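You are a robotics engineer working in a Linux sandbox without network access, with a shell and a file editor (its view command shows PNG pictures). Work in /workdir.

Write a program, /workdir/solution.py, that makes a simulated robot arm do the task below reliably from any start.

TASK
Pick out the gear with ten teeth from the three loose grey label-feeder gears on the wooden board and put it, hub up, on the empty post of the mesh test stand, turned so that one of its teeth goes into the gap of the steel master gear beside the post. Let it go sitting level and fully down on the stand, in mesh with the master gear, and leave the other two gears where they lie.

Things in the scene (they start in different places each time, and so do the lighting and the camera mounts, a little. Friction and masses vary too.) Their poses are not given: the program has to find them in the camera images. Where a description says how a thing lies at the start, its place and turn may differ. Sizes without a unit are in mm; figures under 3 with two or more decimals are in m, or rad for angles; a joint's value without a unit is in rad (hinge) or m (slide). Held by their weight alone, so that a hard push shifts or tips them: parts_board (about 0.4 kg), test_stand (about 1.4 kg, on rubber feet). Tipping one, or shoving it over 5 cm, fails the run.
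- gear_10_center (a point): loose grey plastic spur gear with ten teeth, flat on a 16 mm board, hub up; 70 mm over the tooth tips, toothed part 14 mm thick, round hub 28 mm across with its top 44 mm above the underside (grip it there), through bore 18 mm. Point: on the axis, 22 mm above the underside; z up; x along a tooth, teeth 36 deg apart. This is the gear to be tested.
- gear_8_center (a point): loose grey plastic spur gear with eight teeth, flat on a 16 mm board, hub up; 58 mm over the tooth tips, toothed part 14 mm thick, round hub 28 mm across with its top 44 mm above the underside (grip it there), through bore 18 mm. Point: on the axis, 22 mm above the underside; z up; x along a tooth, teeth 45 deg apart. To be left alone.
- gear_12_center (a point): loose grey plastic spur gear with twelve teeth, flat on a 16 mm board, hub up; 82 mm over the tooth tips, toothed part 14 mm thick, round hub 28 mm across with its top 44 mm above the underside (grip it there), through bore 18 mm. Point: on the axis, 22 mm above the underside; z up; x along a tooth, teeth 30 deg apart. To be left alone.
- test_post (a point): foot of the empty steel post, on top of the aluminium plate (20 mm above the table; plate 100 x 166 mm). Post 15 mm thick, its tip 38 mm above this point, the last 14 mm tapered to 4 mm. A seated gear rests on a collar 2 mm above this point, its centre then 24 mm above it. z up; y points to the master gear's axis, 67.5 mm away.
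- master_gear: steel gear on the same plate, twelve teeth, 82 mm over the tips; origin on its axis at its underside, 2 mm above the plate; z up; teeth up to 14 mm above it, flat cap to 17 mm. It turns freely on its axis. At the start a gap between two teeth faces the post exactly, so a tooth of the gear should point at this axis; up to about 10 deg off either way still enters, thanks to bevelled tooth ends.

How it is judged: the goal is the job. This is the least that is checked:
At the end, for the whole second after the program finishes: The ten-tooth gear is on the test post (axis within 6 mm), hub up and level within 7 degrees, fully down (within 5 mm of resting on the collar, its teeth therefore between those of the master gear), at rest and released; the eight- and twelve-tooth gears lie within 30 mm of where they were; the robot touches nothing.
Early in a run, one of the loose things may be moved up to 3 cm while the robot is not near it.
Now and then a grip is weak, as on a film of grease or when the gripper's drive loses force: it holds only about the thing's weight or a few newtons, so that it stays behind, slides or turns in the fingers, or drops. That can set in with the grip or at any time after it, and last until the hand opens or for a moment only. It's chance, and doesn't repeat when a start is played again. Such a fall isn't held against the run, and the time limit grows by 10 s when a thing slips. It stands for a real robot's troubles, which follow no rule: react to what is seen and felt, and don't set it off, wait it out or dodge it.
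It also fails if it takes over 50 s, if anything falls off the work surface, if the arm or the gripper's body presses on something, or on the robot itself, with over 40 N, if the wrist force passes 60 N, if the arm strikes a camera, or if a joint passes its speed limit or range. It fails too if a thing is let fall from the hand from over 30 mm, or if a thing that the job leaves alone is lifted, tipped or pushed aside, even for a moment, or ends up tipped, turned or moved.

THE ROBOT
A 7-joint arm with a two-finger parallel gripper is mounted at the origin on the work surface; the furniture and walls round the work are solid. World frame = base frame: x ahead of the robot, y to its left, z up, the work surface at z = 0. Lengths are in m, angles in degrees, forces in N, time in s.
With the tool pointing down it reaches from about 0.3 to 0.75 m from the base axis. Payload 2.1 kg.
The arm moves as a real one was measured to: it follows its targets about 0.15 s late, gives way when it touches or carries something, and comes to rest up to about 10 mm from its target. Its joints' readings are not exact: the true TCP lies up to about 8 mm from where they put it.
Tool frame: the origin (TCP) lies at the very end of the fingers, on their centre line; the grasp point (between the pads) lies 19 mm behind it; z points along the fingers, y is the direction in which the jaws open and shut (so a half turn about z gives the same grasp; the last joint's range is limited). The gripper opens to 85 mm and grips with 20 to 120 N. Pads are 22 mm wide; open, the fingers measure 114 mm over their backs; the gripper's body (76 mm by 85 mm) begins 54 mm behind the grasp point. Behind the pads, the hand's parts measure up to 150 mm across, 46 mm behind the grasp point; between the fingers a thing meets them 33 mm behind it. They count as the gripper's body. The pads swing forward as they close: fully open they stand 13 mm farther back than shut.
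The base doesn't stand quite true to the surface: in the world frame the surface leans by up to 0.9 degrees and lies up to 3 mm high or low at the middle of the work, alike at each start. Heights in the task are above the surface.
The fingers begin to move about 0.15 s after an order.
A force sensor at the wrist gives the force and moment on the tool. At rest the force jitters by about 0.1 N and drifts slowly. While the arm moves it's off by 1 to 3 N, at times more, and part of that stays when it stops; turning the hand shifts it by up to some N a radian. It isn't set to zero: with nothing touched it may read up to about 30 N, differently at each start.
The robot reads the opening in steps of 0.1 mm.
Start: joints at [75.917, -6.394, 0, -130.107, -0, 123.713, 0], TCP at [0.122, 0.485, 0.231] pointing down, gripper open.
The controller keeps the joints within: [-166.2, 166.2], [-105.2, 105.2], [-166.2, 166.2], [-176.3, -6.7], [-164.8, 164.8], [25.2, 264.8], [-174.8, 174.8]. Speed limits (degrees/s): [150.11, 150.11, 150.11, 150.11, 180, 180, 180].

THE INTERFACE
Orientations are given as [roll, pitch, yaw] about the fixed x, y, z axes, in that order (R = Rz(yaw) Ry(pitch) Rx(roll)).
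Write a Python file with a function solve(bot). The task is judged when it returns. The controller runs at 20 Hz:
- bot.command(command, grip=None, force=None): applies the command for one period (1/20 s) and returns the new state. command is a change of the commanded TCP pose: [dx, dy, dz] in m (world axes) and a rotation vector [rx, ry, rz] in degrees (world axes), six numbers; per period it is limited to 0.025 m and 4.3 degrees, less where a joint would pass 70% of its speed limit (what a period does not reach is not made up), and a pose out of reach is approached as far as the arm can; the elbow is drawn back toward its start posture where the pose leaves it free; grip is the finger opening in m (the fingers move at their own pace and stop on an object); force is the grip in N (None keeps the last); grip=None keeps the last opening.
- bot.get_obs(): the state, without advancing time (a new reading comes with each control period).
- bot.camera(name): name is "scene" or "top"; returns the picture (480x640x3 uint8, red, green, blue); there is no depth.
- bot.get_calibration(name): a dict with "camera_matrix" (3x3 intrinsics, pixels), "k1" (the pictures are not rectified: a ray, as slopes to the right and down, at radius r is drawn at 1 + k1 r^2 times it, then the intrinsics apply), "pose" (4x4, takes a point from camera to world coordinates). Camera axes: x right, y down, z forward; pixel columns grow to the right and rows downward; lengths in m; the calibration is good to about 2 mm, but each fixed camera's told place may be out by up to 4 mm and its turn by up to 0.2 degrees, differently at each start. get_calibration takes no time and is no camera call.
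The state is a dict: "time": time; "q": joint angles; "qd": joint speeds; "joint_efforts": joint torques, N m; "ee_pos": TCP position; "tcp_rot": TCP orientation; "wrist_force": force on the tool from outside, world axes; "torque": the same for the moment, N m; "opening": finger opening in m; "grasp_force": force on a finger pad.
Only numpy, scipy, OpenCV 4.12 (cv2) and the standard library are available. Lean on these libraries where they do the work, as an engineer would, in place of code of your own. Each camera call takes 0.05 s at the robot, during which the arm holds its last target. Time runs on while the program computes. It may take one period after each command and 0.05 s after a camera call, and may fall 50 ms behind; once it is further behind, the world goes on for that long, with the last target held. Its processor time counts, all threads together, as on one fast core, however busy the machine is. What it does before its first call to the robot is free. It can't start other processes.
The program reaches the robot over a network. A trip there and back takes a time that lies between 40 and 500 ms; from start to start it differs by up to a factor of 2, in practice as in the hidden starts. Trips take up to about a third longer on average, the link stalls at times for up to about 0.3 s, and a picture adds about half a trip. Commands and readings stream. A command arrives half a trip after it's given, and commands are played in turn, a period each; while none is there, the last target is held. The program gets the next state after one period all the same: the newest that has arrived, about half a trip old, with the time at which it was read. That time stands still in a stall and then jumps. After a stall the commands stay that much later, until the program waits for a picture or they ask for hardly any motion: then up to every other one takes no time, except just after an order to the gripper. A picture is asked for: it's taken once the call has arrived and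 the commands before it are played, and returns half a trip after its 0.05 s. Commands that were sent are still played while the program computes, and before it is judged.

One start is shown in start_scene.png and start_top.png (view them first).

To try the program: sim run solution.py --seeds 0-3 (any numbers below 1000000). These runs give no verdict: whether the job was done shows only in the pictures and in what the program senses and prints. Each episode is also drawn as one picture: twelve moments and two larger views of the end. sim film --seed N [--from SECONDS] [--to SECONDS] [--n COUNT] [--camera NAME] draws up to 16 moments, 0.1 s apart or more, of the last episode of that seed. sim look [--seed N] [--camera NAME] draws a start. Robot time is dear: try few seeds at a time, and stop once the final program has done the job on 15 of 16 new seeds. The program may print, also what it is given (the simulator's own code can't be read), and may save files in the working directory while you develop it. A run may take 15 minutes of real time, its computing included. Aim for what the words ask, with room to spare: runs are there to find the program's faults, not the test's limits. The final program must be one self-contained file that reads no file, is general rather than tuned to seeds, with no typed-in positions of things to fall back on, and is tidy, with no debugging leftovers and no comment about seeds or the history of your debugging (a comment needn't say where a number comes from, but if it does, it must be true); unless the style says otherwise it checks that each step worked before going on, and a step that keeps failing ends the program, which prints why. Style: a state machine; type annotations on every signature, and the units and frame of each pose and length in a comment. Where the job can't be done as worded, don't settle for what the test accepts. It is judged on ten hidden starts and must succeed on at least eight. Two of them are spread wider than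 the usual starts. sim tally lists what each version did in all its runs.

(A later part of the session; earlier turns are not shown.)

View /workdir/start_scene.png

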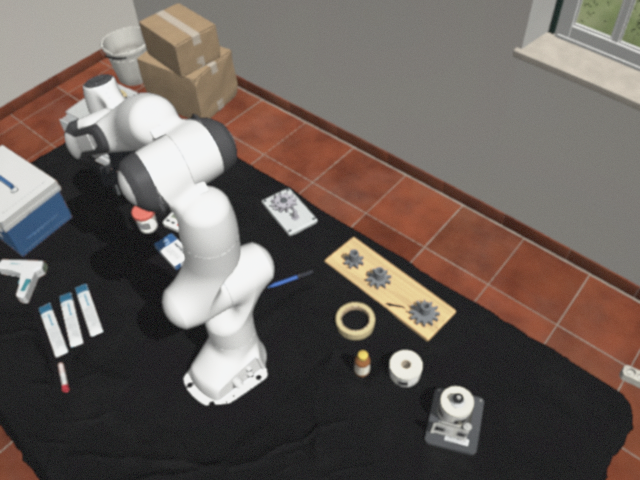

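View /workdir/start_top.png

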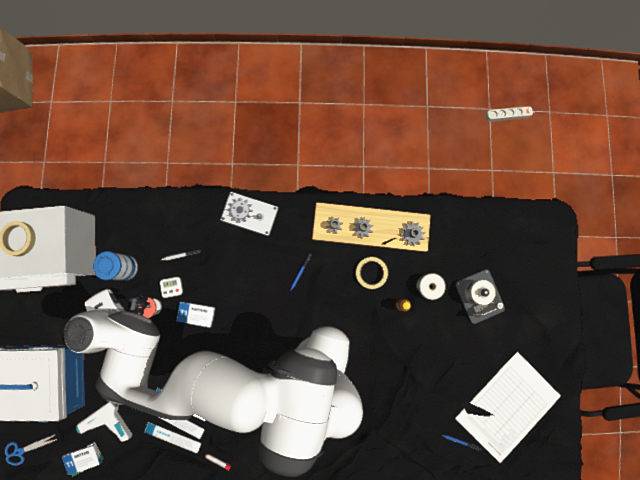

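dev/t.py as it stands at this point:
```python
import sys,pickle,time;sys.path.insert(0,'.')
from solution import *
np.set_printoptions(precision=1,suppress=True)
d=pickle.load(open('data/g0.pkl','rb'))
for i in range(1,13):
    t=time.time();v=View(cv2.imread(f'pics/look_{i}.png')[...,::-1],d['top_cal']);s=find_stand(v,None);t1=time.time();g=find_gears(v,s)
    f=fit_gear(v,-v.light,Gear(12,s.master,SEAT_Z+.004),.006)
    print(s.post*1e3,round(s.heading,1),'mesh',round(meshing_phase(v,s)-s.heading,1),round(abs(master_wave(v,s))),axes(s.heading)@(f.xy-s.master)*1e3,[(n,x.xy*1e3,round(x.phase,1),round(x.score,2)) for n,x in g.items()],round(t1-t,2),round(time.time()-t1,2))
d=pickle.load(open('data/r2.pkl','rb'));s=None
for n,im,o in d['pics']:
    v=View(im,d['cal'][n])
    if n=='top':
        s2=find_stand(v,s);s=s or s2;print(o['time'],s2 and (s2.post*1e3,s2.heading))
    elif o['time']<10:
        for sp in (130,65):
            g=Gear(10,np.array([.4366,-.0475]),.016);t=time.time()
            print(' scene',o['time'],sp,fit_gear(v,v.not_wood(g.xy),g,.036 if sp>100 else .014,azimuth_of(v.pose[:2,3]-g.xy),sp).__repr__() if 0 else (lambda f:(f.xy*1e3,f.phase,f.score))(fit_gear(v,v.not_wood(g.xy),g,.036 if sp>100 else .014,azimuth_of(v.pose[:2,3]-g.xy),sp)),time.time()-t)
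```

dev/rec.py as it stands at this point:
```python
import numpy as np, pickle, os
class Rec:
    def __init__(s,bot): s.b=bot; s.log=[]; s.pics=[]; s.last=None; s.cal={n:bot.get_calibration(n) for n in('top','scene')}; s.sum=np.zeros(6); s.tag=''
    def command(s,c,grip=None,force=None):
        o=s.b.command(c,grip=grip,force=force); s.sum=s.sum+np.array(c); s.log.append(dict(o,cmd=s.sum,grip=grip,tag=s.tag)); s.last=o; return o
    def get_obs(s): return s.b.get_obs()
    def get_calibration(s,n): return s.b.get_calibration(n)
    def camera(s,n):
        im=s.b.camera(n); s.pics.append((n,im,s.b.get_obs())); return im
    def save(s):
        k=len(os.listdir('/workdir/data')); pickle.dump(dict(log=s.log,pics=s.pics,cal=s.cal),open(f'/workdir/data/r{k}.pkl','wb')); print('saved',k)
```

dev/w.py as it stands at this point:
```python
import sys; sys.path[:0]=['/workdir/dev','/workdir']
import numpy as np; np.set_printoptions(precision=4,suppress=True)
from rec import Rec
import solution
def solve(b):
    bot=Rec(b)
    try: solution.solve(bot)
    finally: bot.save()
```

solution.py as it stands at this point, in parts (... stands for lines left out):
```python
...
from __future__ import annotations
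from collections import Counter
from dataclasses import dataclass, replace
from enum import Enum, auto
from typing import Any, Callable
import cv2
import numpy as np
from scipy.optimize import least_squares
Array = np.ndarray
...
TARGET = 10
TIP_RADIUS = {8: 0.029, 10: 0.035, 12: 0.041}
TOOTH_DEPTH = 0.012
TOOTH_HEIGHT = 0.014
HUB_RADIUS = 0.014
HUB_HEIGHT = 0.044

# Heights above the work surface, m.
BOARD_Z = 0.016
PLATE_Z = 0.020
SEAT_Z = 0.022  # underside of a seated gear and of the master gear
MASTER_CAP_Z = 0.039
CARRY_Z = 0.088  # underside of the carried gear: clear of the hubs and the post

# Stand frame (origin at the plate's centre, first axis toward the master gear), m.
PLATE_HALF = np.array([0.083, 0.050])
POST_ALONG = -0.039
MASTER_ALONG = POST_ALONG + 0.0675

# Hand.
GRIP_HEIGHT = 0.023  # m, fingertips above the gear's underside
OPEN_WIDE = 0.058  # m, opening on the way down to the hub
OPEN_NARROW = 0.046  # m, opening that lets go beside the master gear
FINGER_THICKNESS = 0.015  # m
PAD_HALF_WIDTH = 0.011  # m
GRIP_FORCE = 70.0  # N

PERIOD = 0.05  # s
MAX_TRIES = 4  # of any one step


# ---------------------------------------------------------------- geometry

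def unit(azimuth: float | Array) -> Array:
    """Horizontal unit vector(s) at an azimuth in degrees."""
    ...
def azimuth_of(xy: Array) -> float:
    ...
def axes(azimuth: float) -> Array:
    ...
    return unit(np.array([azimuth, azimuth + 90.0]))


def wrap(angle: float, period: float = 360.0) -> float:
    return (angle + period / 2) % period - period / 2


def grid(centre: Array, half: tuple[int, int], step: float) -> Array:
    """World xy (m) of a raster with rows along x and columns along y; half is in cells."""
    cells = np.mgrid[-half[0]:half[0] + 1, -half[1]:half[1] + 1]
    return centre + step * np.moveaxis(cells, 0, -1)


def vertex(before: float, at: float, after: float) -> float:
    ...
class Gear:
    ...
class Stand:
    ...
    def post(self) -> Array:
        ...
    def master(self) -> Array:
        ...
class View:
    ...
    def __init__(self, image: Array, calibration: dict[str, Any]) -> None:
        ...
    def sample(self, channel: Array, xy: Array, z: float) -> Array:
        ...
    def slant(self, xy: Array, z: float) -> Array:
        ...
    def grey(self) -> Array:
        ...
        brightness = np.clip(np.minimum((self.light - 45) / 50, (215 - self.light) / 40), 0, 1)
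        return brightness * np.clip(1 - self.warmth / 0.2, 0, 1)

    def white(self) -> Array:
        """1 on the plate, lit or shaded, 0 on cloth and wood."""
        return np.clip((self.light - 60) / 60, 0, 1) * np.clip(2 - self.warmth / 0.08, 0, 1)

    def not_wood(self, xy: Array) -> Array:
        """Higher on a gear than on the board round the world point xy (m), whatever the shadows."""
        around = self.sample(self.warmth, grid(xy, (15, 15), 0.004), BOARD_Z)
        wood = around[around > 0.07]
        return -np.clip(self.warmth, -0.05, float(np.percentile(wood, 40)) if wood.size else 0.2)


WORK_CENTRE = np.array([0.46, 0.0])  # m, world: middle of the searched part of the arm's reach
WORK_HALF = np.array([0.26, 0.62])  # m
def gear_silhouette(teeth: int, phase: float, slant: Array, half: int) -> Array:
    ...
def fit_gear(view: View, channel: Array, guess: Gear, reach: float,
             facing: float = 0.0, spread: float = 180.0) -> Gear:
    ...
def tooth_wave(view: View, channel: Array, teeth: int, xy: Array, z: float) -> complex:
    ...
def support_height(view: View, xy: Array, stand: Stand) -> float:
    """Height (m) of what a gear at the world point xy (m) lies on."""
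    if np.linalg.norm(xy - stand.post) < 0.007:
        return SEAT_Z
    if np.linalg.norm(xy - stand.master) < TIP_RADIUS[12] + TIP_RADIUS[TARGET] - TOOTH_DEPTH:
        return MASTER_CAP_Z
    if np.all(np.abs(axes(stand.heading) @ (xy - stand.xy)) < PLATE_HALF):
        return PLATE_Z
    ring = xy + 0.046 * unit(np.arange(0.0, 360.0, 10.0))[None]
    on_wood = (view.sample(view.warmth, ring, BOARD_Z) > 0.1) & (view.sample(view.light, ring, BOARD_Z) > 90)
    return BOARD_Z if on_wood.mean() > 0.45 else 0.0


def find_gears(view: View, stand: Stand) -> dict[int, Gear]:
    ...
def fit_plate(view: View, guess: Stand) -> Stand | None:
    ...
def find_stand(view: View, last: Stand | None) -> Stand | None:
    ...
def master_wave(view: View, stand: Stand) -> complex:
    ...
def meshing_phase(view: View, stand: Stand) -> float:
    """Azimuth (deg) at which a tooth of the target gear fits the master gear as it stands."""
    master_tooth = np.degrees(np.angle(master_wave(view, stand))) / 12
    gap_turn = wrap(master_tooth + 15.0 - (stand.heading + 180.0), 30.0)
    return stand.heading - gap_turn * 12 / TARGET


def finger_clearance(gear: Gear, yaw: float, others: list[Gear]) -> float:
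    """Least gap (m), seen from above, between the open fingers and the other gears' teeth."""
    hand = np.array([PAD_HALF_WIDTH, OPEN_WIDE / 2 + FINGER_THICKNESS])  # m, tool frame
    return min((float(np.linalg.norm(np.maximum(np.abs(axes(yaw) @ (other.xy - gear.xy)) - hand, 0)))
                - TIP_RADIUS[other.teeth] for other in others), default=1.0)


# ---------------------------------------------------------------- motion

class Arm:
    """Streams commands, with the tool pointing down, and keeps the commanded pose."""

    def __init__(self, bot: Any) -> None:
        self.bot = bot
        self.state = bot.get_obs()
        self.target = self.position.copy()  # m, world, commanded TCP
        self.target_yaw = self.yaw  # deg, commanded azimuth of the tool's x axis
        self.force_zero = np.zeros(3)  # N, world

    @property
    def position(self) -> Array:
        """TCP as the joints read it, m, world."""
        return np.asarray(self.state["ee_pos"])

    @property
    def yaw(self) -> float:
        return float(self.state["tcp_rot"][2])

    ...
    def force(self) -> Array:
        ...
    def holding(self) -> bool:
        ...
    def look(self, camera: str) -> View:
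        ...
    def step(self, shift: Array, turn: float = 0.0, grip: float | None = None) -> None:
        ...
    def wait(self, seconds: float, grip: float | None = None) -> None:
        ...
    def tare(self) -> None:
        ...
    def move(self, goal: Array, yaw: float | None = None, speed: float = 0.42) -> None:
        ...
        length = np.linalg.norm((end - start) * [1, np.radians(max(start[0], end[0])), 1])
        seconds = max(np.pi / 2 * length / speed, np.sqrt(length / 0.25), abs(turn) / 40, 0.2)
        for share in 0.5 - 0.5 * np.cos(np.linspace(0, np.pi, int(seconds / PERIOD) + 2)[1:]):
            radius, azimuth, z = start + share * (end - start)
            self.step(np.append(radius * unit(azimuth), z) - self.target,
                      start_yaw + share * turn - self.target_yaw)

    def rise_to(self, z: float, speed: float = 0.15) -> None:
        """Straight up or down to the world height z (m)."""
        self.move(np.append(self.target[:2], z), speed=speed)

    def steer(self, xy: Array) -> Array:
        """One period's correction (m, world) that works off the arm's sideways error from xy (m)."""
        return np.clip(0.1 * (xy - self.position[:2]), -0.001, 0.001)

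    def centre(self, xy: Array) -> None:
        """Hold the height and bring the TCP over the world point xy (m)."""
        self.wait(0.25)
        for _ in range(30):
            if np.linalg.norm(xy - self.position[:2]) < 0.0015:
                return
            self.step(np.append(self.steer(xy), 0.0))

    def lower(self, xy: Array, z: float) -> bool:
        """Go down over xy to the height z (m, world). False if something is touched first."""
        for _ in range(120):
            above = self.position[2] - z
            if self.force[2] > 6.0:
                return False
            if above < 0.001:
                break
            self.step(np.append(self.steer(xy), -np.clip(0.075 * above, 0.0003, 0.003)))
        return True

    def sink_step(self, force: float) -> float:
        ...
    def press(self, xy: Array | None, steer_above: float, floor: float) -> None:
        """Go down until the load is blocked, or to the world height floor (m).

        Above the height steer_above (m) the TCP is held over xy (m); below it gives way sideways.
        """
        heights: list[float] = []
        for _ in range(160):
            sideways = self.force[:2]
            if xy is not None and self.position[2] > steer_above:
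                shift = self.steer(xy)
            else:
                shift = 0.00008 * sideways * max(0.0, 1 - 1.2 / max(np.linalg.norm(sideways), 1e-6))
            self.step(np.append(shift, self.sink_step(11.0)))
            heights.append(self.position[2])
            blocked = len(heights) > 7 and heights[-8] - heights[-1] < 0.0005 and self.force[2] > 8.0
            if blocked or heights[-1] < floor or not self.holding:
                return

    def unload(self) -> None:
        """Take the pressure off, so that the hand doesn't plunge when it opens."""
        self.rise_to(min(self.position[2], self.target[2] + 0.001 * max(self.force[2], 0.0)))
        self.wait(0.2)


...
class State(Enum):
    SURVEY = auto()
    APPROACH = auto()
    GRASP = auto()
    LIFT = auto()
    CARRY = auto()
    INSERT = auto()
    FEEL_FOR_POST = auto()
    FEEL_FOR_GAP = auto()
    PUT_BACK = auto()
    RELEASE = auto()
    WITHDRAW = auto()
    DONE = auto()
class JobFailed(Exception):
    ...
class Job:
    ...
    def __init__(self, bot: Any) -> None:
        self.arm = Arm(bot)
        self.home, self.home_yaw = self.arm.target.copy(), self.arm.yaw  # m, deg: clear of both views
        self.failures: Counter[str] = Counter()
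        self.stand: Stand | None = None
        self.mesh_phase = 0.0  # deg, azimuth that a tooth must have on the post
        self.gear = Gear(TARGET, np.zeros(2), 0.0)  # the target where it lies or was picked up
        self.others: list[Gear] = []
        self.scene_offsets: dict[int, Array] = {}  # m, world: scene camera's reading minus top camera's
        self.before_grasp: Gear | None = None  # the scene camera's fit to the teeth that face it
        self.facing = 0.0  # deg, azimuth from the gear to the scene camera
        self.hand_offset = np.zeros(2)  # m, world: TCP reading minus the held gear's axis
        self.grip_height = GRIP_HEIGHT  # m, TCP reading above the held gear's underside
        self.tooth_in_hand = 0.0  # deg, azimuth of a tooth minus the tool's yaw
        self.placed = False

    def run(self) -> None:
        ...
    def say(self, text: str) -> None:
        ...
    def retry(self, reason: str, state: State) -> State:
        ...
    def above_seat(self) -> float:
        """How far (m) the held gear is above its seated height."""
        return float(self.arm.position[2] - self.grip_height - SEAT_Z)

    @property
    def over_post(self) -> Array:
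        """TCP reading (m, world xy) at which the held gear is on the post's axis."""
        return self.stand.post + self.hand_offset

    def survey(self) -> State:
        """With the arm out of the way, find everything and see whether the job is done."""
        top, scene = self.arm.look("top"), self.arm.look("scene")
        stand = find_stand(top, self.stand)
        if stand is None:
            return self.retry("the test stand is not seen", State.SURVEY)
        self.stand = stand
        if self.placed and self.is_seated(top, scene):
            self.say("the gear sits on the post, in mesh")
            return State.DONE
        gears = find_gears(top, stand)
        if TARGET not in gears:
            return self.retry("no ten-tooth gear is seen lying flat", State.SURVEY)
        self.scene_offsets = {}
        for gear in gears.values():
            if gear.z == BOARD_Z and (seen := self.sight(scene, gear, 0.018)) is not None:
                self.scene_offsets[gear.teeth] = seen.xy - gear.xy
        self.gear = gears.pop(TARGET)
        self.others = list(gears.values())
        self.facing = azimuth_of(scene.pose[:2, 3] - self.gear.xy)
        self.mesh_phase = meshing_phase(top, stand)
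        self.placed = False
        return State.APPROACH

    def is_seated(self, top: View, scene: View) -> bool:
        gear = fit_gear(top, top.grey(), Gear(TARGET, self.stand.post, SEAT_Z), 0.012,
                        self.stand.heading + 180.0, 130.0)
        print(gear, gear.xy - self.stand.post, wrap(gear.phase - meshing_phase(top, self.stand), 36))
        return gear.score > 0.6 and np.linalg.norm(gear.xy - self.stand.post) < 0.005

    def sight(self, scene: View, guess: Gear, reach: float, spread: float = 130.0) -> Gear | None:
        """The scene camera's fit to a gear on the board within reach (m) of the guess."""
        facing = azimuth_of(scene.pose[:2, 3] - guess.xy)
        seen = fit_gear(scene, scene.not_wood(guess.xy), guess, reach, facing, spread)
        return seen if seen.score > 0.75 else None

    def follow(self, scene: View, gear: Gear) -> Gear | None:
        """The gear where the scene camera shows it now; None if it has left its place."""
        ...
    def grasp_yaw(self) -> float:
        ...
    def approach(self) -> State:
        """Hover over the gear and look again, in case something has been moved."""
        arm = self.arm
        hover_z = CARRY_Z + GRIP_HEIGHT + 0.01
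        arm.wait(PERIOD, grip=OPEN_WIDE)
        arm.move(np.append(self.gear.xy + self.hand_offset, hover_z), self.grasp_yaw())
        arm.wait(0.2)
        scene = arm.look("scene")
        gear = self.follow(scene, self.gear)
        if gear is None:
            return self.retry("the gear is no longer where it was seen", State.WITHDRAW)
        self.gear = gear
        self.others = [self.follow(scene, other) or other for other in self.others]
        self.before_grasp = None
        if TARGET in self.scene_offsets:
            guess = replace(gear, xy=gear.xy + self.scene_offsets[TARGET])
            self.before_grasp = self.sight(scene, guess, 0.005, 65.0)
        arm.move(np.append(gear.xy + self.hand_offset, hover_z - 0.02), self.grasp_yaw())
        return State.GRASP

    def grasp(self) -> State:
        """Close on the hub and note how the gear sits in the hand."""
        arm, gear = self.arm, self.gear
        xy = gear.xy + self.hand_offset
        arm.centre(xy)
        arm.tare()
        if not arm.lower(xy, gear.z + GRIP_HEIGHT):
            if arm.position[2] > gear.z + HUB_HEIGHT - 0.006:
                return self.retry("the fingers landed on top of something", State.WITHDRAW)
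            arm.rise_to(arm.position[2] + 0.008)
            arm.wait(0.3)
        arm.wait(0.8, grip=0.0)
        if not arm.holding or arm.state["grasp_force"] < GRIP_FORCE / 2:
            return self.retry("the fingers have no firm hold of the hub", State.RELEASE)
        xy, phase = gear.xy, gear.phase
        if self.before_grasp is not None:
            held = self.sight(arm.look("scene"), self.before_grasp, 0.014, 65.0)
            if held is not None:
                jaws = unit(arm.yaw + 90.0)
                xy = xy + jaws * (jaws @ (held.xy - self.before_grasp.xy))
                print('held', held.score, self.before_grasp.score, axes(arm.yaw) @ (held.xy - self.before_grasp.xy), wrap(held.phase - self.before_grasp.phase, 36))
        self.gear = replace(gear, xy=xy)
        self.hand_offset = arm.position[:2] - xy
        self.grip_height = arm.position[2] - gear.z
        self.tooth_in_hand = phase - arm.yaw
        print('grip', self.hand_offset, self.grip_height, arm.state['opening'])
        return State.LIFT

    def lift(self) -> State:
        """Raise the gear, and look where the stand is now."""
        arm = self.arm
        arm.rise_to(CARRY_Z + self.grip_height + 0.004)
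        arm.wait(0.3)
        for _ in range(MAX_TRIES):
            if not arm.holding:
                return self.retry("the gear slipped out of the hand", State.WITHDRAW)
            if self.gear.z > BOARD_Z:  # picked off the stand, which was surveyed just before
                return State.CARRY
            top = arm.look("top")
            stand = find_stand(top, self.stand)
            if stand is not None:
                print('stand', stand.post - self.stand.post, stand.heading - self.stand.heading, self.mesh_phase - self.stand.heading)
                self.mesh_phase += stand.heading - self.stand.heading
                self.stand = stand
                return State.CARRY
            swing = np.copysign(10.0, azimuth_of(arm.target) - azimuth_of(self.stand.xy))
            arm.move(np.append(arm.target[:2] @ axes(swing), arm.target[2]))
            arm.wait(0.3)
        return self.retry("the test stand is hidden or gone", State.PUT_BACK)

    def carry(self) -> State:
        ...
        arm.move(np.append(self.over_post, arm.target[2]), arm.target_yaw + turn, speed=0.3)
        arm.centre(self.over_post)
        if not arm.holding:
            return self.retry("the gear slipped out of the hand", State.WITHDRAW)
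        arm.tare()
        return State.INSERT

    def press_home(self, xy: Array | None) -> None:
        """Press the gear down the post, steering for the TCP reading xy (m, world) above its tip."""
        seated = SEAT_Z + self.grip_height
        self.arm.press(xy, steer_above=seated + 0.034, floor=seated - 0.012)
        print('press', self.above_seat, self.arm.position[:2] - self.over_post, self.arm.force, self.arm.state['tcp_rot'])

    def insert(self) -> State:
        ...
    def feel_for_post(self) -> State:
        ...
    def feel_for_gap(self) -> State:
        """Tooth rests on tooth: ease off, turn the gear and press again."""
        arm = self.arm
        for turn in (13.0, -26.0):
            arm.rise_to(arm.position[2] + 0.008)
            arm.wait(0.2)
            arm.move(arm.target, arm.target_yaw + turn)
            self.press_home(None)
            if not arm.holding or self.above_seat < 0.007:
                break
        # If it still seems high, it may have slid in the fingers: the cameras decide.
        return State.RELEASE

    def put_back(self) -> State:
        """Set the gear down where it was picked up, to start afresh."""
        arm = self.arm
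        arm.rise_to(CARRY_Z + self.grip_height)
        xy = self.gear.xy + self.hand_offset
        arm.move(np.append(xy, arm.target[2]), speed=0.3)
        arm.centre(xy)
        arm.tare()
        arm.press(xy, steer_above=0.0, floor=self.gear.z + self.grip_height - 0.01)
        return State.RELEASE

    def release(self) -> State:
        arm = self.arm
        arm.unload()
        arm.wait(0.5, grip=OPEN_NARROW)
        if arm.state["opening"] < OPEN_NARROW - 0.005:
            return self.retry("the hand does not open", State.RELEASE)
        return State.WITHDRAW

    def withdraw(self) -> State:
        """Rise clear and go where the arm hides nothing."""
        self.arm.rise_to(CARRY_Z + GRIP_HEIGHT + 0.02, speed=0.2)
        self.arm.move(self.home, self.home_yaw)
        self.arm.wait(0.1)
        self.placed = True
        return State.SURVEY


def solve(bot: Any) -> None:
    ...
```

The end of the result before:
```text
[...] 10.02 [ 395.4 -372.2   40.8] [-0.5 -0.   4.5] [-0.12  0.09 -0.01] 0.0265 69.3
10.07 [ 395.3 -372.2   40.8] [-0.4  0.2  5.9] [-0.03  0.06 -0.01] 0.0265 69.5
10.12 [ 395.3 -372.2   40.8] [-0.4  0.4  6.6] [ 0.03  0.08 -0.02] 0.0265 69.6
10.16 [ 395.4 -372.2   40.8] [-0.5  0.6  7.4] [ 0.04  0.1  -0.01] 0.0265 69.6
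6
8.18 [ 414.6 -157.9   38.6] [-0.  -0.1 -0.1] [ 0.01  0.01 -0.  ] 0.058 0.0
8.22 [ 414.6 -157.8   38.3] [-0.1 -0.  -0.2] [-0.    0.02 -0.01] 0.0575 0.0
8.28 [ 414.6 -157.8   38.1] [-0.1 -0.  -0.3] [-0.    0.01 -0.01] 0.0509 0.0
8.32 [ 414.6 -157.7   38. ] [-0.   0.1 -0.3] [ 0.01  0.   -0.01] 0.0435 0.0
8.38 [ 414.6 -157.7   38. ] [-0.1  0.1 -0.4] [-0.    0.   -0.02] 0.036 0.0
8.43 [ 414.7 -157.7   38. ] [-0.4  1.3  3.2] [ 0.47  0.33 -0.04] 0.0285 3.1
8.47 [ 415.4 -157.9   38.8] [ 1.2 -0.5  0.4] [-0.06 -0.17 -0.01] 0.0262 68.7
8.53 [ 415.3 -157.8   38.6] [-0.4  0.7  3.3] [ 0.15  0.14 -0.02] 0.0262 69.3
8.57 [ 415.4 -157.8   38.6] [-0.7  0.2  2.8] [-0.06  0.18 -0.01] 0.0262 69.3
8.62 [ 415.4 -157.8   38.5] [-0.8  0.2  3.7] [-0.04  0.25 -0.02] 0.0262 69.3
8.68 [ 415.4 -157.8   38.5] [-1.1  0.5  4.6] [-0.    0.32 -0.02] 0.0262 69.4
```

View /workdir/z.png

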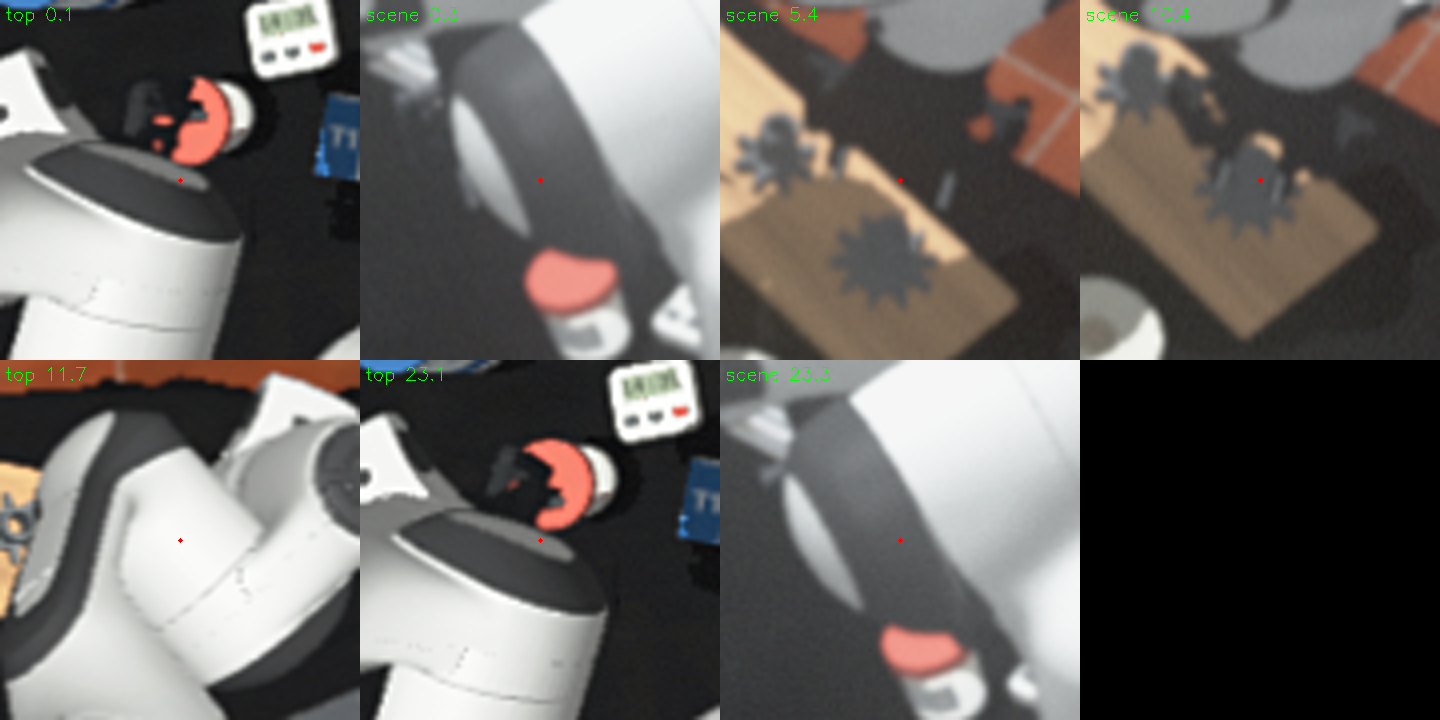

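```bash
cd /workdir; cat > dev/e2.py <<'E'
import sys; sys.path[:0]=['/workdir']
from solution import *
def solve(bot):
    j=Job(bot);j.survey();a=j.arm;g=j.gear
    a.wait(.05,grip=0.0)
    u=unit(azimuth_of(g.xy-max(j.others,key=lambda o:np.linalg.norm(o.xy-g.xy)).xy))
    a.move(np.append(g.xy,.085),40.);a.wait(.3);a.tare();a.press(g.xy,0,0.03) if 0 else None
    for i in range(80):
        a.step(np.array([0,0,a.sink_step(7.)]))
        if a.force[2]>5:break
    a.wait(.3);print(g.xy,a.position,a.force)
E
sim run dev/e2.py --seeds 0,1,4,7 2>&1 | grep -v drawn
```

```text
seed 0: ran (8.53 s, 0.51 s of it while the program computed)
  peaks (forces smoothed over 0.04 s; joint_speed as a share of its limit): {'wrist_N': 11.38, 'joint_speed': 0.23}
  printed:
    [ 0.39461036 -0.36909686] [ 0.39323756 -0.36299971  0.06978661] [-2.35292995  2.71529728 11.14359791]
seed 1: ran (7.35 s, 0.52 s of it while the program computed)
  peaks (forces smoothed over 0.04 s; joint_speed as a share of its limit): {'wrist_N': 13.64, 'joint_speed': 0.2}
  printed:
    [ 0.43745876 -0.04770925] [ 0.43356129 -0.04772865  0.06575017] [-3.60117355 -0.27995573 11.84798142]
seed 4: ran (7.97 s, 0.51 s of it while the program computed)
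  peaks (forces smoothed over 0.04 s; joint_speed as a share of its limit): {'wrist_N': 10.9, 'joint_speed': 0.2}
  printed:
    [ 0.42507675 -0.11662251] [ 0.4215412  -0.11583127  0.06655444] [-2.74065312  0.18591242  9.46345328]
seed 7: ran (7.26 s, 0.5 s of it while the program computed)
  peaks (forces smoothed over 0.04 s; joint_speed as a share of its limit): {'wrist_N': 10.41, 'joint_speed': 0.19}
  printed:
    [ 0.42544049 -0.03729684] [ 0.42169291 -0.03720199  0.06569018] [-2.52935876 -0.16674353  8.59903282]
4 run
```

```bash
cd /workdir; python3 - <<'E'
s=open('solution.py').read()
def r(a,b):
    global s
    assert s.count(a)==1,(s.count(a),a)
    s=s.replace(a,b)
r("""CARRY_Z = 0.088  # underside of the carried gear: clear of the hubs and the post
""","""CARRY_Z = 0.088  # underside of the carried gear: clear of the hubs and the post
HOVER_Z = 0.115  # fingertips of the empty hand: the scene camera sees the gear below

# The TCP's z reading at the work surface, found by touch; it comes from how the base stands.
SURFACE_OFFSET = 0.005  # m, at y = 0
SURFACE_SLOPE = -0.011  # m per m of world y
""")
r("GRIP_HEIGHT = 0.023","GRIP_HEIGHT = 0.022")
r("""PERIOD = 0.05  # s
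""","""# Height (m) above its seat at which the pressed gear stops.
SEATED_BELOW = 0.006
ON_TEETH_BELOW = 0.026  # higher still, it rests on the post's tip

PERIOD = 0.05  # s
LAST_INSPECTION = 43.0  # s: any later, the trip to inspect would overrun the time limit
""")
r('''def grid(centre''','''def surface_z(xy: Array) -> float:
    """World z (m), as the arm reads it, of the work surface at the world point xy (m)."""
    return SURFACE_OFFSET + SURFACE_SLOPE * float(xy[1])


def grid(centre''')
r('''def finger_clearance(''','''def gear_on_post(view: View, stand: Stand) -> Gear | None:
    """The target gear if it is on the post, at whatever height.

    Its shadow draws the fit aside by some mm, but a gear beside the post is over 30 mm off.
    """
    guess = Gear(TARGET, stand.post, SEAT_Z)
    gear = fit_gear(view, -np.maximum(view.light, 150), guess, 0.012, stand.heading + 180.0, 130.0)
    return replace(gear, xy=stand.post) if gear.score > 0.7 else None


def finger_clearance(''')
r("""    if np.linalg.norm(xy - stand.post) < 0.007:
        return SEAT_Z
""","")
r('''    @property
    def yaw(self) -> float:
''','''    @property
    def height(self) -> float:
        """TCP above the work surface, m."""
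        return float(self.position[2] - surface_z(self.position))

    @property
    def yaw(self) -> float:
        """Azimuth of the tool's x axis, deg; the jaws close across it."""
''')
r('''    def rise_to(self, z: float, speed: float = 0.15) -> None:
        """Straight up or down to the world height z (m)."""
        self.move(np.append(self.target[:2], z), speed=speed)
''','''    def rise_to(self, height: float, speed: float = 0.15) -> None:
        """Straight up or down to a height (m) above the work surface; speed is the peak, m/s."""
        self.move(np.append(self.target[:2], height + surface_z(self.target)), speed=speed)
''')
r('''    def lower(self, xy: Array, z: float) -> bool:
        """Go down over xy to the height z (m, world). False if something is touched first."""
        for _ in range(120):
            above = self.position[2] - z
''','''    def lower(self, xy: Array, height: float) -> bool:
        """Go down over xy (m, world) to a height (m) above the surface. False on touching first."""
        for _ in range(120):
            above = self.height - height
''')
r("0.0003, 0.003)","0.0005, 0.003)")
r("if above < 0.001:","if above < 0.002:")
r('''or to the world height floor (m).

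        Above the height steer_above (m) the TCP is held over xy (m); below it gives way sideways.
''','''or to the height floor (m above the surface).

        Above the height steer_above (m) the TCP is held over xy (m, world); else it yields sideways.
''')
r("self.position[2] > steer_above","self.height > steer_above")
r("heights.append(self.position[2])","heights.append(self.height)")
r("""        self.rise_to(min(self.position[2], self.target[2] + 0.001 * max(self.force[2], 0.0)))
""","""        z = min(self.position[2], self.target[2] + 0.001 * max(self.force[2], 0.0))
        self.move(np.append(self.target[:2], z))
""")
r("  # m, TCP reading above the held gear's underside","  # m, TCP above the held gear's underside")
r("""  # deg, azimuth of a tooth minus the tool's yaw
        self.placed = False
""","""  # deg, azimuth of a tooth minus the tool's yaw
        self.felt_seated = False
""")
r("float(self.arm.position[2] - self.grip_height - SEAT_Z)","self.arm.height - self.grip_height - SEAT_Z")
a=s.index("    def survey(self)");b=s.index("    def sight(self")
s=s[:a]+'''    def survey(self) -> State:
        """With the arm out of the way, find everything and see whether the job is done."""
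        top, scene = self.arm.look("top"), self.arm.look("scene")
        stand = find_stand(top, self.stand) or find_stand(top, None)
        if stand is None:
            self.arm.wait(0.5)
            return self.retry("the test stand is not seen", State.SURVEY)
        if self.stand: print('stand', stand.post - self.stand.post)
        self.stand = stand
        self.mesh_phase = meshing_phase(top, stand)
        gears = find_gears(top, stand)
        on_board = TARGET in gears and gears[TARGET].z == BOARD_Z
        if not on_board and (mounted := gear_on_post(top, stand)) is not None:
            print(mounted, wrap(mounted.phase - self.mesh_phase, 360 / TARGET))
            if abs(wrap(mounted.phase - self.mesh_phase, 360 / TARGET)) < 9.0:
                self.say("the gear sits on the post, in mesh")
                return State.DONE
            self.say("the gear rests on the master gear's teeth")
            gears[TARGET] = replace(mounted, z=SEAT_Z + 0.012)
        if TARGET not in gears:
            self.arm.wait(0.5)
            return self.retry("no ten-tooth gear is seen lying flat", State.SURVEY)
        print(gears[TARGET])
        self.scene_offsets = {}
        for gear in gears.values():
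            if gear.z == BOARD_Z and (seen := self.sight(scene, gear, 0.02)) is not None:
                self.scene_offsets[gear.teeth] = seen.xy - gear.xy
        self.gear = gears.pop(TARGET)
        self.others = list(gears.values())
        self.facing = azimuth_of(scene.pose[:2, 3] - self.gear.xy)
        return State.APPROACH

'''+s[b:]
r("""        hover_z = CARRY_Z + GRIP_HEIGHT + 0.01
""","")
r("hover_z), self.grasp_yaw())\n        arm.wait","HOVER_Z), self.grasp_yaw())\n        arm.wait")
r("hover_z - 0.02","HOVER_Z - 0.01")
r('''        if gear is None:
            return self.retry("the gear is no longer where it was seen", State.WITHDRAW)
        self.gear = gear
''','''        unseen = "the scene camera does not show the gear"
        if gear is None and not self.failures[unseen]:
            return self.retry(unseen, State.WITHDRAW)
        self.gear = gear = gear or self.gear  # a second survey's word stands
''')
r("""            if arm.position[2] > gear.z + HUB_HEIGHT - 0.006:""","""            if arm.height > gear.z + HUB_HEIGHT - 0.008:""")
r("""            arm.rise_to(arm.position[2] + 0.008)
            arm.wait(0.3)
""","""            gear = replace(gear, z=arm.height - TOOTH_HEIGHT + 0.004)  # open fingertips on the teeth
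            arm.rise_to(gear.z + GRIP_HEIGHT)
            arm.wait(0.3)
""")
r("arm.position[2] - gear.z","arm.height - gear.z")
r("if self.gear.z > BOARD_Z:  # picked off the stand, which was surveyed just before",
  "if np.linalg.norm(self.gear.xy - self.stand.xy) < PLATE_HALF[0]:  # the hand is over it already")
a=s.index("    def press_home(self");b=s.index("    def put_back(self")
s=s[:a]+'''    def press_home(self, xy: Array | None) -> State:
        """Press the gear down, over the TCP reading xy (m, world) until it is on the post.

        The height at which it stops tells what it has met, and so what is to be done next.
        """
        seated = SEAT_Z + self.grip_height
        self.arm.press(xy, steer_above=seated + 0.034, floor=seated - 0.012)
        print('press', self.above_seat, self.arm.position[:2] - self.over_post, self.arm.force)
        self.felt_seated = self.arm.holding and self.above_seat < SEATED_BELOW
        if self.felt_seated or not self.arm.holding:
            return State.RELEASE
        return State.FEEL_FOR_GAP if self.above_seat < ON_TEETH_BELOW else State.FEEL_FOR_POST

    def insert(self) -> State:
        return self.press_home(self.over_post)

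    def feel_for_post(self) -> State:
        """The gear rests on the post's tip: slide it in a spiral until the bore finds the post."""
        arm = self.arm
        arm.unload()
        start_height, last = arm.height, np.zeros(2)
        for tick in range(150):
            offset = min(0.0008 * tick, 0.007 + 0.00008 * tick) * unit(6.0 * tick)  # m, world
            arm.step(np.append(offset - last, arm.sink_step(5.0)))
            last = offset
            if arm.height < start_height - 0.003 or np.linalg.norm(arm.force[:2]) > 9.0 or not arm.holding:
                arm.move(np.append(arm.position[:2], arm.target[2]))
                state = self.press_home(None)
                if state is not State.FEEL_FOR_POST:
                    return state
                break
        return self.retry("the bore did not find the post", State.PUT_BACK)

    def feel_for_gap(self) -> State:
        """Tooth rests on tooth: ease off, turn the gear and press again."""
        arm = self.arm
        for turn in (13.0, -26.0):
            arm.rise_to(arm.height + 0.008)
            arm.wait(0.2)
            arm.move(arm.target, arm.target_yaw + turn)
            if self.press_home(None) is State.RELEASE:
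                return State.RELEASE
        # It may only seem high, having slid in the fingers: the next survey decides.
        return self.retry("the gear does not go fully down", State.RELEASE)

'''+s[b:]
r('''    def release(self) -> State:
''','''    def release(self) -> State:
        """Let go of the gear where it rests."""
''')
r('''        self.arm.rise_to(CARRY_Z + GRIP_HEIGHT + 0.02, speed=0.2)
        self.arm.move(self.home, self.home_yaw)
        self.arm.wait(0.1)
        self.placed = True
        return State.SURVEY
''','''        arm = self.arm
        arm.rise_to(HOVER_Z + 0.01, speed=0.2)
        if self.felt_seated and arm.state["time"] > LAST_INSPECTION:
            self.say("the gear was felt to seat; there is no time left to look")
            return State.DONE
        self.felt_seated = False
        arm.move(self.home, self.home_yaw)
        arm.wait(0.1)
        return State.SURVEY
''')
open('solution.py','w').write(s)
E
cat > dev/t.py <<'E'
import sys,pickle,time;sys.path.insert(0,'.')
from solution import *
def sc(v):
    s=find_stand(v,None);g=fit_gear(v,-np.maximum(v.light,150),Gear(10,s.post,SEAT_Z),.012,s.heading+180,130.)
    return round(g.score,2),np.round((g.xy-s.post)*1e3,1),round(wrap(g.phase-meshing_phase(v,s),36),1),find_gears(v,s).get(10)
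d=pickle.load(open('data/g0.pkl','rb'))
for i in range(1,13): print('empty',sc(View(cv2.imread(f'pics/look_{i}.png')[...,::-1],d['top_cal']))[:3])
for k in (2,3,4,5,6):
    d=pickle.load(open(f'data/r{k}.pkl','rb'));print(k,sc(View([p for p in d['pics'] if p[0]=='top'][-1][1],d['cal']['top'])))
E
python3 dev/t.py
```

```text
empty (0.3, array([ 8.1, 11.5]), np.float64(11.4))
empty (0.34, array([-11.5,  11.5]), np.float64(16.7))
empty (0.3, array([6. , 9.6]), np.float64(-8.3))
empty (0.33, array([-1.2, 10.5]), np.float64(-8.0))
empty (0.31, array([-3.9, 11.5]), np.float64(3.5))
empty (0.35, array([3. , 3.3]), np.float64(-14.6))
empty (0.28, array([-5.8, 11.5]), np.float64(-4.1))
empty (0.38, array([-8. , 11.5]), np.float64(-14.7))
empty (0.3, array([0.6, 3.8]), np.float64(-13.8))
empty (0.3, array([-11.5,  11.5]), np.float64(2.1))
empty (0.33, array([-3.6, 11.5]), np.float64(7.1))
empty (0.34, array([-4.1,  3. ]), np.float64(13.6))
2 (0.31, array([-11.5,  11.5]), np.float64(16.9), None)
3 (0.96, array([-0.9,  1.3]), np.float64(0.1), Gear(teeth=10, xy=array([0.44851291, 0.15139373]), z=0.02, phase=24.60193197587154, score=0.8486353158950806))
4 (0.92, array([1.2, 0.3]), np.float64(-0.0), None)
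5 (0.96, array([ 1.6, -1.3]), np.float64(-1.1), Gear(teeth=10, xy=array([0.42904446, 0.23929868]), z=0.02, phase=-0.2212956356556188, score=0.8621363639831543))
6 (0.82, array([ 0.5, -4.8]), np.float64(0.1), None)
```

```bash
cd /workdir; cat > dev/t.py <<'E'
import sys,pickle,time;sys.path.insert(0,'.')
from solution import *
def sc(v):
    s=find_stand(v,None);o=[]
    for ch in (-np.maximum(v.light,150),-np.maximum(v.light,170),-v.light,v.grey()):
        g=fit_gear(v,ch,Gear(10,s.xy,.03),.085)
        o.append((round(g.score,2),np.round((g.xy-s.post)*1e3),round(g.phase)))
    return o
d=pickle.load(open('data/g0.pkl','rb'))
for i in range(1,13): print('empty',sc(View(cv2.imread(f'pics/look_{i}.png')[...,::-1],d['top_cal'])))
for k in (2,3,4,5,6):
    d=pickle.load(open(f'data/r{k}.pkl','rb'));print(k,sc(View([p for p in d['pics'] if p[0]=='top'][-1][1],d['cal']['top'])))
E
python3 dev/t.py | sed 's/array//g'
```

```text
empty [(0.56, ([16., 54.]), 18), (0.57, ([16., 54.]), 18), (0.55, ([16., 54.]), 18), (0.48, ([16., 53.]), 19)]
empty [(0.58, ([-59.,  50.]), 1), (0.61, ([-58.,  50.]), 1), (0.55, ([-59.,  49.]), 0), (0.61, ([-58.,  50.]), 1)]
empty [(0.57, ([ 9., 52.]), 26), (0.58, ([ 9., 52.]), 26), (0.55, ([ 8., 52.]), 26), (0.53, ([ 8., 51.]), 26)]
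empty [(0.5, ([-24.,  53.]), 24), (0.52, ([-24.,  54.]), 24), (0.48, ([-23.,  53.]), 22), (0.43, ([-24.,  52.]), 24)]
empty [(0.47, ([10., 55.]), 25), (0.48, ([10., 55.]), 24), (0.46, ([10., 55.]), 25), (0.43, ([10., 55.]), 24)]
empty [(0.42, ([-8., 58.]), 9), (0.42, ([-8., 58.]), 9), (0.42, ([-8., 58.]), 8), (0.4, ([-8., 58.]), 8)]
empty [(0.39, ([-14.,  59.]), 15), (0.39, ([-15.,  60.]), 15), (0.39, ([-14.,  59.]), 14), (0.38, ([-14.,  59.]), 14)]
empty [(0.56, ([-4., 59.]), 5), (0.57, ([ 3., 57.]), 30), (0.53, ([-3., 57.]), 3), (0.48, ([ 2., 56.]), 31)]
empty [(0.35, ([-30.,  40.]), 15), (0.35, ([-30.,  40.]), 16), (0.36, ([-30.,  40.]), 16), (0.35, ([-31.,  39.]), 16)]
empty [(0.46, ([-41.,  49.]), 7), (0.47, ([-41.,  49.]), 6), (0.44, ([-40.,  48.]), 5), (0.42, ([-44.,  50.]), 11)]
empty [(0.64, ([ 1., 61.]), 1), (0.67, ([ 3., 61.]), -1), (0.62, ([ 1., 61.]), 1), (0.64, ([ 3., 61.]), -1)]
empty [(0.49, ([ 8., 49.]), 19), (0.47, ([ 7., 49.]), 20), (0.49, ([14., 46.]), 5), (0.46, ([ 7., 49.]), 20)]
2 [(0.7, ([-43.,  31.]), 16), (0.66, ([-42.,  30.]), 15), (0.68, ([-44.,  32.]), 17), (0.66, ([-42.,  30.]), 15)]
3 [(0.87, ([-2.,  1.]), 25), (0.84, ([-2.,  1.]), 25), (0.85, ([-3.,  1.]), 25), (0.85, ([-2.,  1.]), 25)]
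4 [(0.7, ([ 1., -1.]), 1), (0.74, ([ 1., -1.]), 1), (0.63, ([ 1., -1.]), 1), (0.61, ([ 0., -1.]), 1)]
5 [(0.86, ([ 1., -3.]), 0), (0.86, ([ 1., -3.]), 0), (0.84, ([ 1., -3.]), 0), (0.86, ([ 1., -3.]), 0)]
6 [(0.74, ([-1., -7.]), 6), (0.74, ([-0., -6.]), 6), (0.72, ([-1., -6.]), 6), (0.72, ([-0., -7.]), 6)]
```

```bash
cd /workdir; python3 - <<'E'
s=open('solution.py').read()
def r(a,b):
    global s
    assert s.count(a)==1,(s.count(a),a)
    s=s.replace(a,b)
r('''    def not_wood(self''','''    def not_plate(self) -> Array:
        """Higher on a gear than on the plate, and no higher in a shadow than on the gear."""
        return -np.maximum(self.light, 150)

    def not_wood(self''')
r("fit_gear(view, -np.maximum(view.light, 150), guess,","fit_gear(view, view.not_plate(), guess,")
r('''def finger_clearance(''','''def gear_astray_on_stand(view: View, stand: Stand) -> Gear | None:
    """The target gear lying anywhere on the plate or on the master gear."""
    gear = fit_gear(view, view.not_plate(), Gear(TARGET, stand.xy, MASTER_CAP_Z), PLATE_HALF[0])
    return replace(gear, z=support_height(view, gear.xy, stand)) if gear.score > 0.6 else None


def finger_clearance(''')
r('''        if TARGET not in gears:
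            self.arm.wait(0.5)
            return self.retry("no ten-tooth gear is seen lying flat", State.SURVEY)
''','''        if TARGET not in gears:
            astray = gear_astray_on_stand(top, stand)
            if astray is None:
                self.arm.wait(0.5)
                return self.retry("no ten-tooth gear is seen lying flat", State.SURVEY)
            gears[TARGET] = astray
''')
open('solution.py','w').write(s)
E
cat > dev/inj.py <<'E'
import sys; sys.path[:0]=['/workdir/dev','/workdir']
import numpy as np; np.set_printoptions(precision=4,suppress=True)
from rec import Rec
import solution as S
def run(b,off=(0,0),phase=0,drop=None):
    class J(S.Job):
        first=True
        def carry(s):
            if s.first:
                s.first=False
                s.hand_offset=s.hand_offset+off; s.tooth_in_hand+=phase
                if drop:
                    a=s.arm; orig=a.step; st={'n':0}
                    def step(shift,turn=0.,grip=None):
                        if st['n']==0 and np.linalg.norm(a.position[:2]-s.over_post)<drop: st['n']=1;grip=.034
                        elif 0<st['n']<5:
                            st['n']+=1
                            if st['n']==5: grip=0.
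                        orig(shift,turn,grip)
                    a.step=step
            return super().carry()
    bot=Rec(b)
    try: J(bot).run()
    except S.JobFailed as e: print('FAILED',e)
    finally: bot.save()
E
for t in "a off=(.008,-.008)" "b phase=18" "c drop=.13" "d off=(-.006,.012),phase=16"; do set -- $t; printf "import sys; sys.path[:0]=['/workdir/dev']\nimport inj\ndef solve(b): inj.run(b,$2)\n" > dev/i$1.py; done
sim run dev/ia.py --seeds 4; sim run dev/ib.py --seeds 5; sim run dev/ic.py --seeds 7
```

```text
seed 4: ran (45.67 s, 1.23 s of it while the program computed)
  peaks (forces smoothed over 0.04 s; joint_speed as a share of its limit): {'wrist_N': 13.57, 'joint_speed': 0.25}
  printed:
      0.0 s  SURVEY
    Gear(teeth=10, xy=array([ 0.4251, -0.1166]), z=0.016, phase=18.437442577710076, score=0.947328507900238)
      0.0 s  APPROACH
      4.8 s  GRASP
    held 0.9711560606956482 0.9736140370368958 [0.0003 0.0045] -0.014704583016289519
    grip [ 0.0039 -0.0038] 0.02191344176267085 0.025802000000000002
      8.6 s  LIFT
    stand [ 0.0178 -0.0087] 0.09619099883857984 0.01658043096111328
      9.9 s  CARRY
     12.4 s  INSERT
    press 0.03611525480086623 [0.0015 0.0005] [-1.5679 -0.3104  8.424 ]
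     14.4 s  FEEL_FOR_POST
    press 0.0002524870317563571 [ 0.0135 -0.0125] [ 0.424  -1.7615  8.8597]
     20.4 s  RELEASE
     21.3 s  WITHDRAW
     24.1 s  SURVEY
    stand [-0.0021  0.0039]
    Gear(teeth=10, xy=array([0.4834, 0.1461]), z=0.02, phase=6.777005674532834, score=0.8530821800231934)
     24.1 s  APPROACH
     27.8 s  GRASP
    grip [ 0.0129 -0.0106] 0.021327088619827506 0.025403000000000002
     31.6 s  LIFT
     32.7 s  CARRY
     34.2 s  INSERT
    press 0.03543432660244727 [0.0015 0.0002] [-2.0225 -0.4275  9.1143]
     36.1 s  FEEL_FOR_POST
    press -0.0006353796805939511 [ 0.024  -0.0001] [ 0.0544 -0.145  15.0539]
     42.6 s  RELEASE
     43.6 s  WITHDRAW
     44.3 s  the gear was felt to seat; there is no time left to look
    saved 7
seed 4 drawn, picture: /workdir/pics/film_12_4.png
1 run
seed 5: ran (21.27 s, 1.07 s of it while the program computed)
  peaks (forces smoothed over 0.04 s; joint_speed as a share of its limit): {'wrist_N': 11.84, 'joint_speed': 0.22}
  printed:
      0.0 s  SURVEY
    Gear(teeth=10, xy=array([0.4162, 0.0595]), z=0.016, phase=0.8153046587308385, score=0.9550660252571106)
      0.0 s  APPROACH
      3.9 s  GRASP
    held 0.9675093293190002 0.967832624912262 [0.001  0.0022] -1.3522036170602938
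    grip [ 0.0031 -0.0012] 0.021394193281380917 0.025802000000000002
      7.8 s  LIFT
    stand [-0.0257  0.012 ] 0.14521642432596593 0.12683858818540727
      9.1 s  CARRY
     10.7 s  INSERT
    press 0.013708462430490766 [0.0005 0.0014] [-2.4829 -0.9279  8.4168]
     13.6 s  FEEL_FOR_GAP
    press 0.0010748667833680448 [0.0002 0.0025] [-2.1864 -0.8782  8.2997]
     15.8 s  RELEASE
     16.7 s  WITHDRAW
     19.1 s  SURVEY
    stand [-0.0001  0.    ]
    Gear(teeth=10, xy=array([0.4135, 0.2311]), z=0.022, phase=12.249077435763391, score=0.9558562636375427) -4.1612129390011035
     19.1 s  the gear sits on the post, in mesh
    saved 8
seed 5 drawn, picture: /workdir/pics/film_13_5.png
1 run
seed 7: ran (37.33 s, 1.62 s of it while the program computed)
  peaks (forces smoothed over 0.04 s; joint_speed as a share of its limit): {'wrist_N': 18.23, 'joint_speed': 0.35}
  printed:
      0.0 s  SURVEY
    Gear(teeth=10, xy=array([ 0.4254, -0.0373]), z=0.016, phase=11.231135301395284, score=0.9561609625816345)
      0.0 s  APPROACH
      4.3 s  GRASP
    held 0.9769182205200195 0.9733441472053528 [0.0004 0.0015] -0.9655477583977046
    grip [ 0.0019 -0.0011] 0.02193649446984426 0.02527
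      8.2 s  LIFT
    stand [-0.014  -0.0076] -0.3118384978881892 0.2699757900769697
      9.5 s  CARRY
     12.0 s  the gear slipped out of the hand
     12.0 s  WITHDRAW
     13.8 s  SURVEY
    stand [0.     0.0001]
    Gear(teeth=10, xy=array([0.4455, 0.2414]), z=0.0, phase=32.24823264696026, score=0.9127774834632874)
     13.8 s  APPROACH
     17.2 s  GRASP
    grip [ 0.0092 -0.0026] 0.02924535488667048 0.025137000000000003
     21.5 s  LIFT
    stand [-0.0002  0.0005] -0.12946681320806874 0.12428859823236849
     23.9 s  CARRY
     25.7 s  INSERT
    press 0.02590969602460573 [0.0005 0.0002] [-1.6779 -1.0992  8.2368]
     28.2 s  FEEL_FOR_GAP
    press 0.02712923244598603 [0.0035 0.0022] [-1.2508 -0.3332  8.0562]
    press 0.029430805113285732 [0.0066 0.0015] [-0.9354  0.0843  8.1408]
     32.3 s  the gear does not go fully down
     32.3 s  RELEASE
     33.2 s  WITHDRAW
     35.3 s  SURVEY
    stand [ 0.0002 -0.0002]
    Gear(teeth=10, xy=array([0.428 , 0.3107]), z=0.022, phase=6.976658835262804, score=0.9694276452064514) -6.507115010397158
     35.3 s  the gear sits on the post, in mesh
    saved 9
seed 7 drawn, picture: /workdir/pics/film_14_7.png
1 run
```

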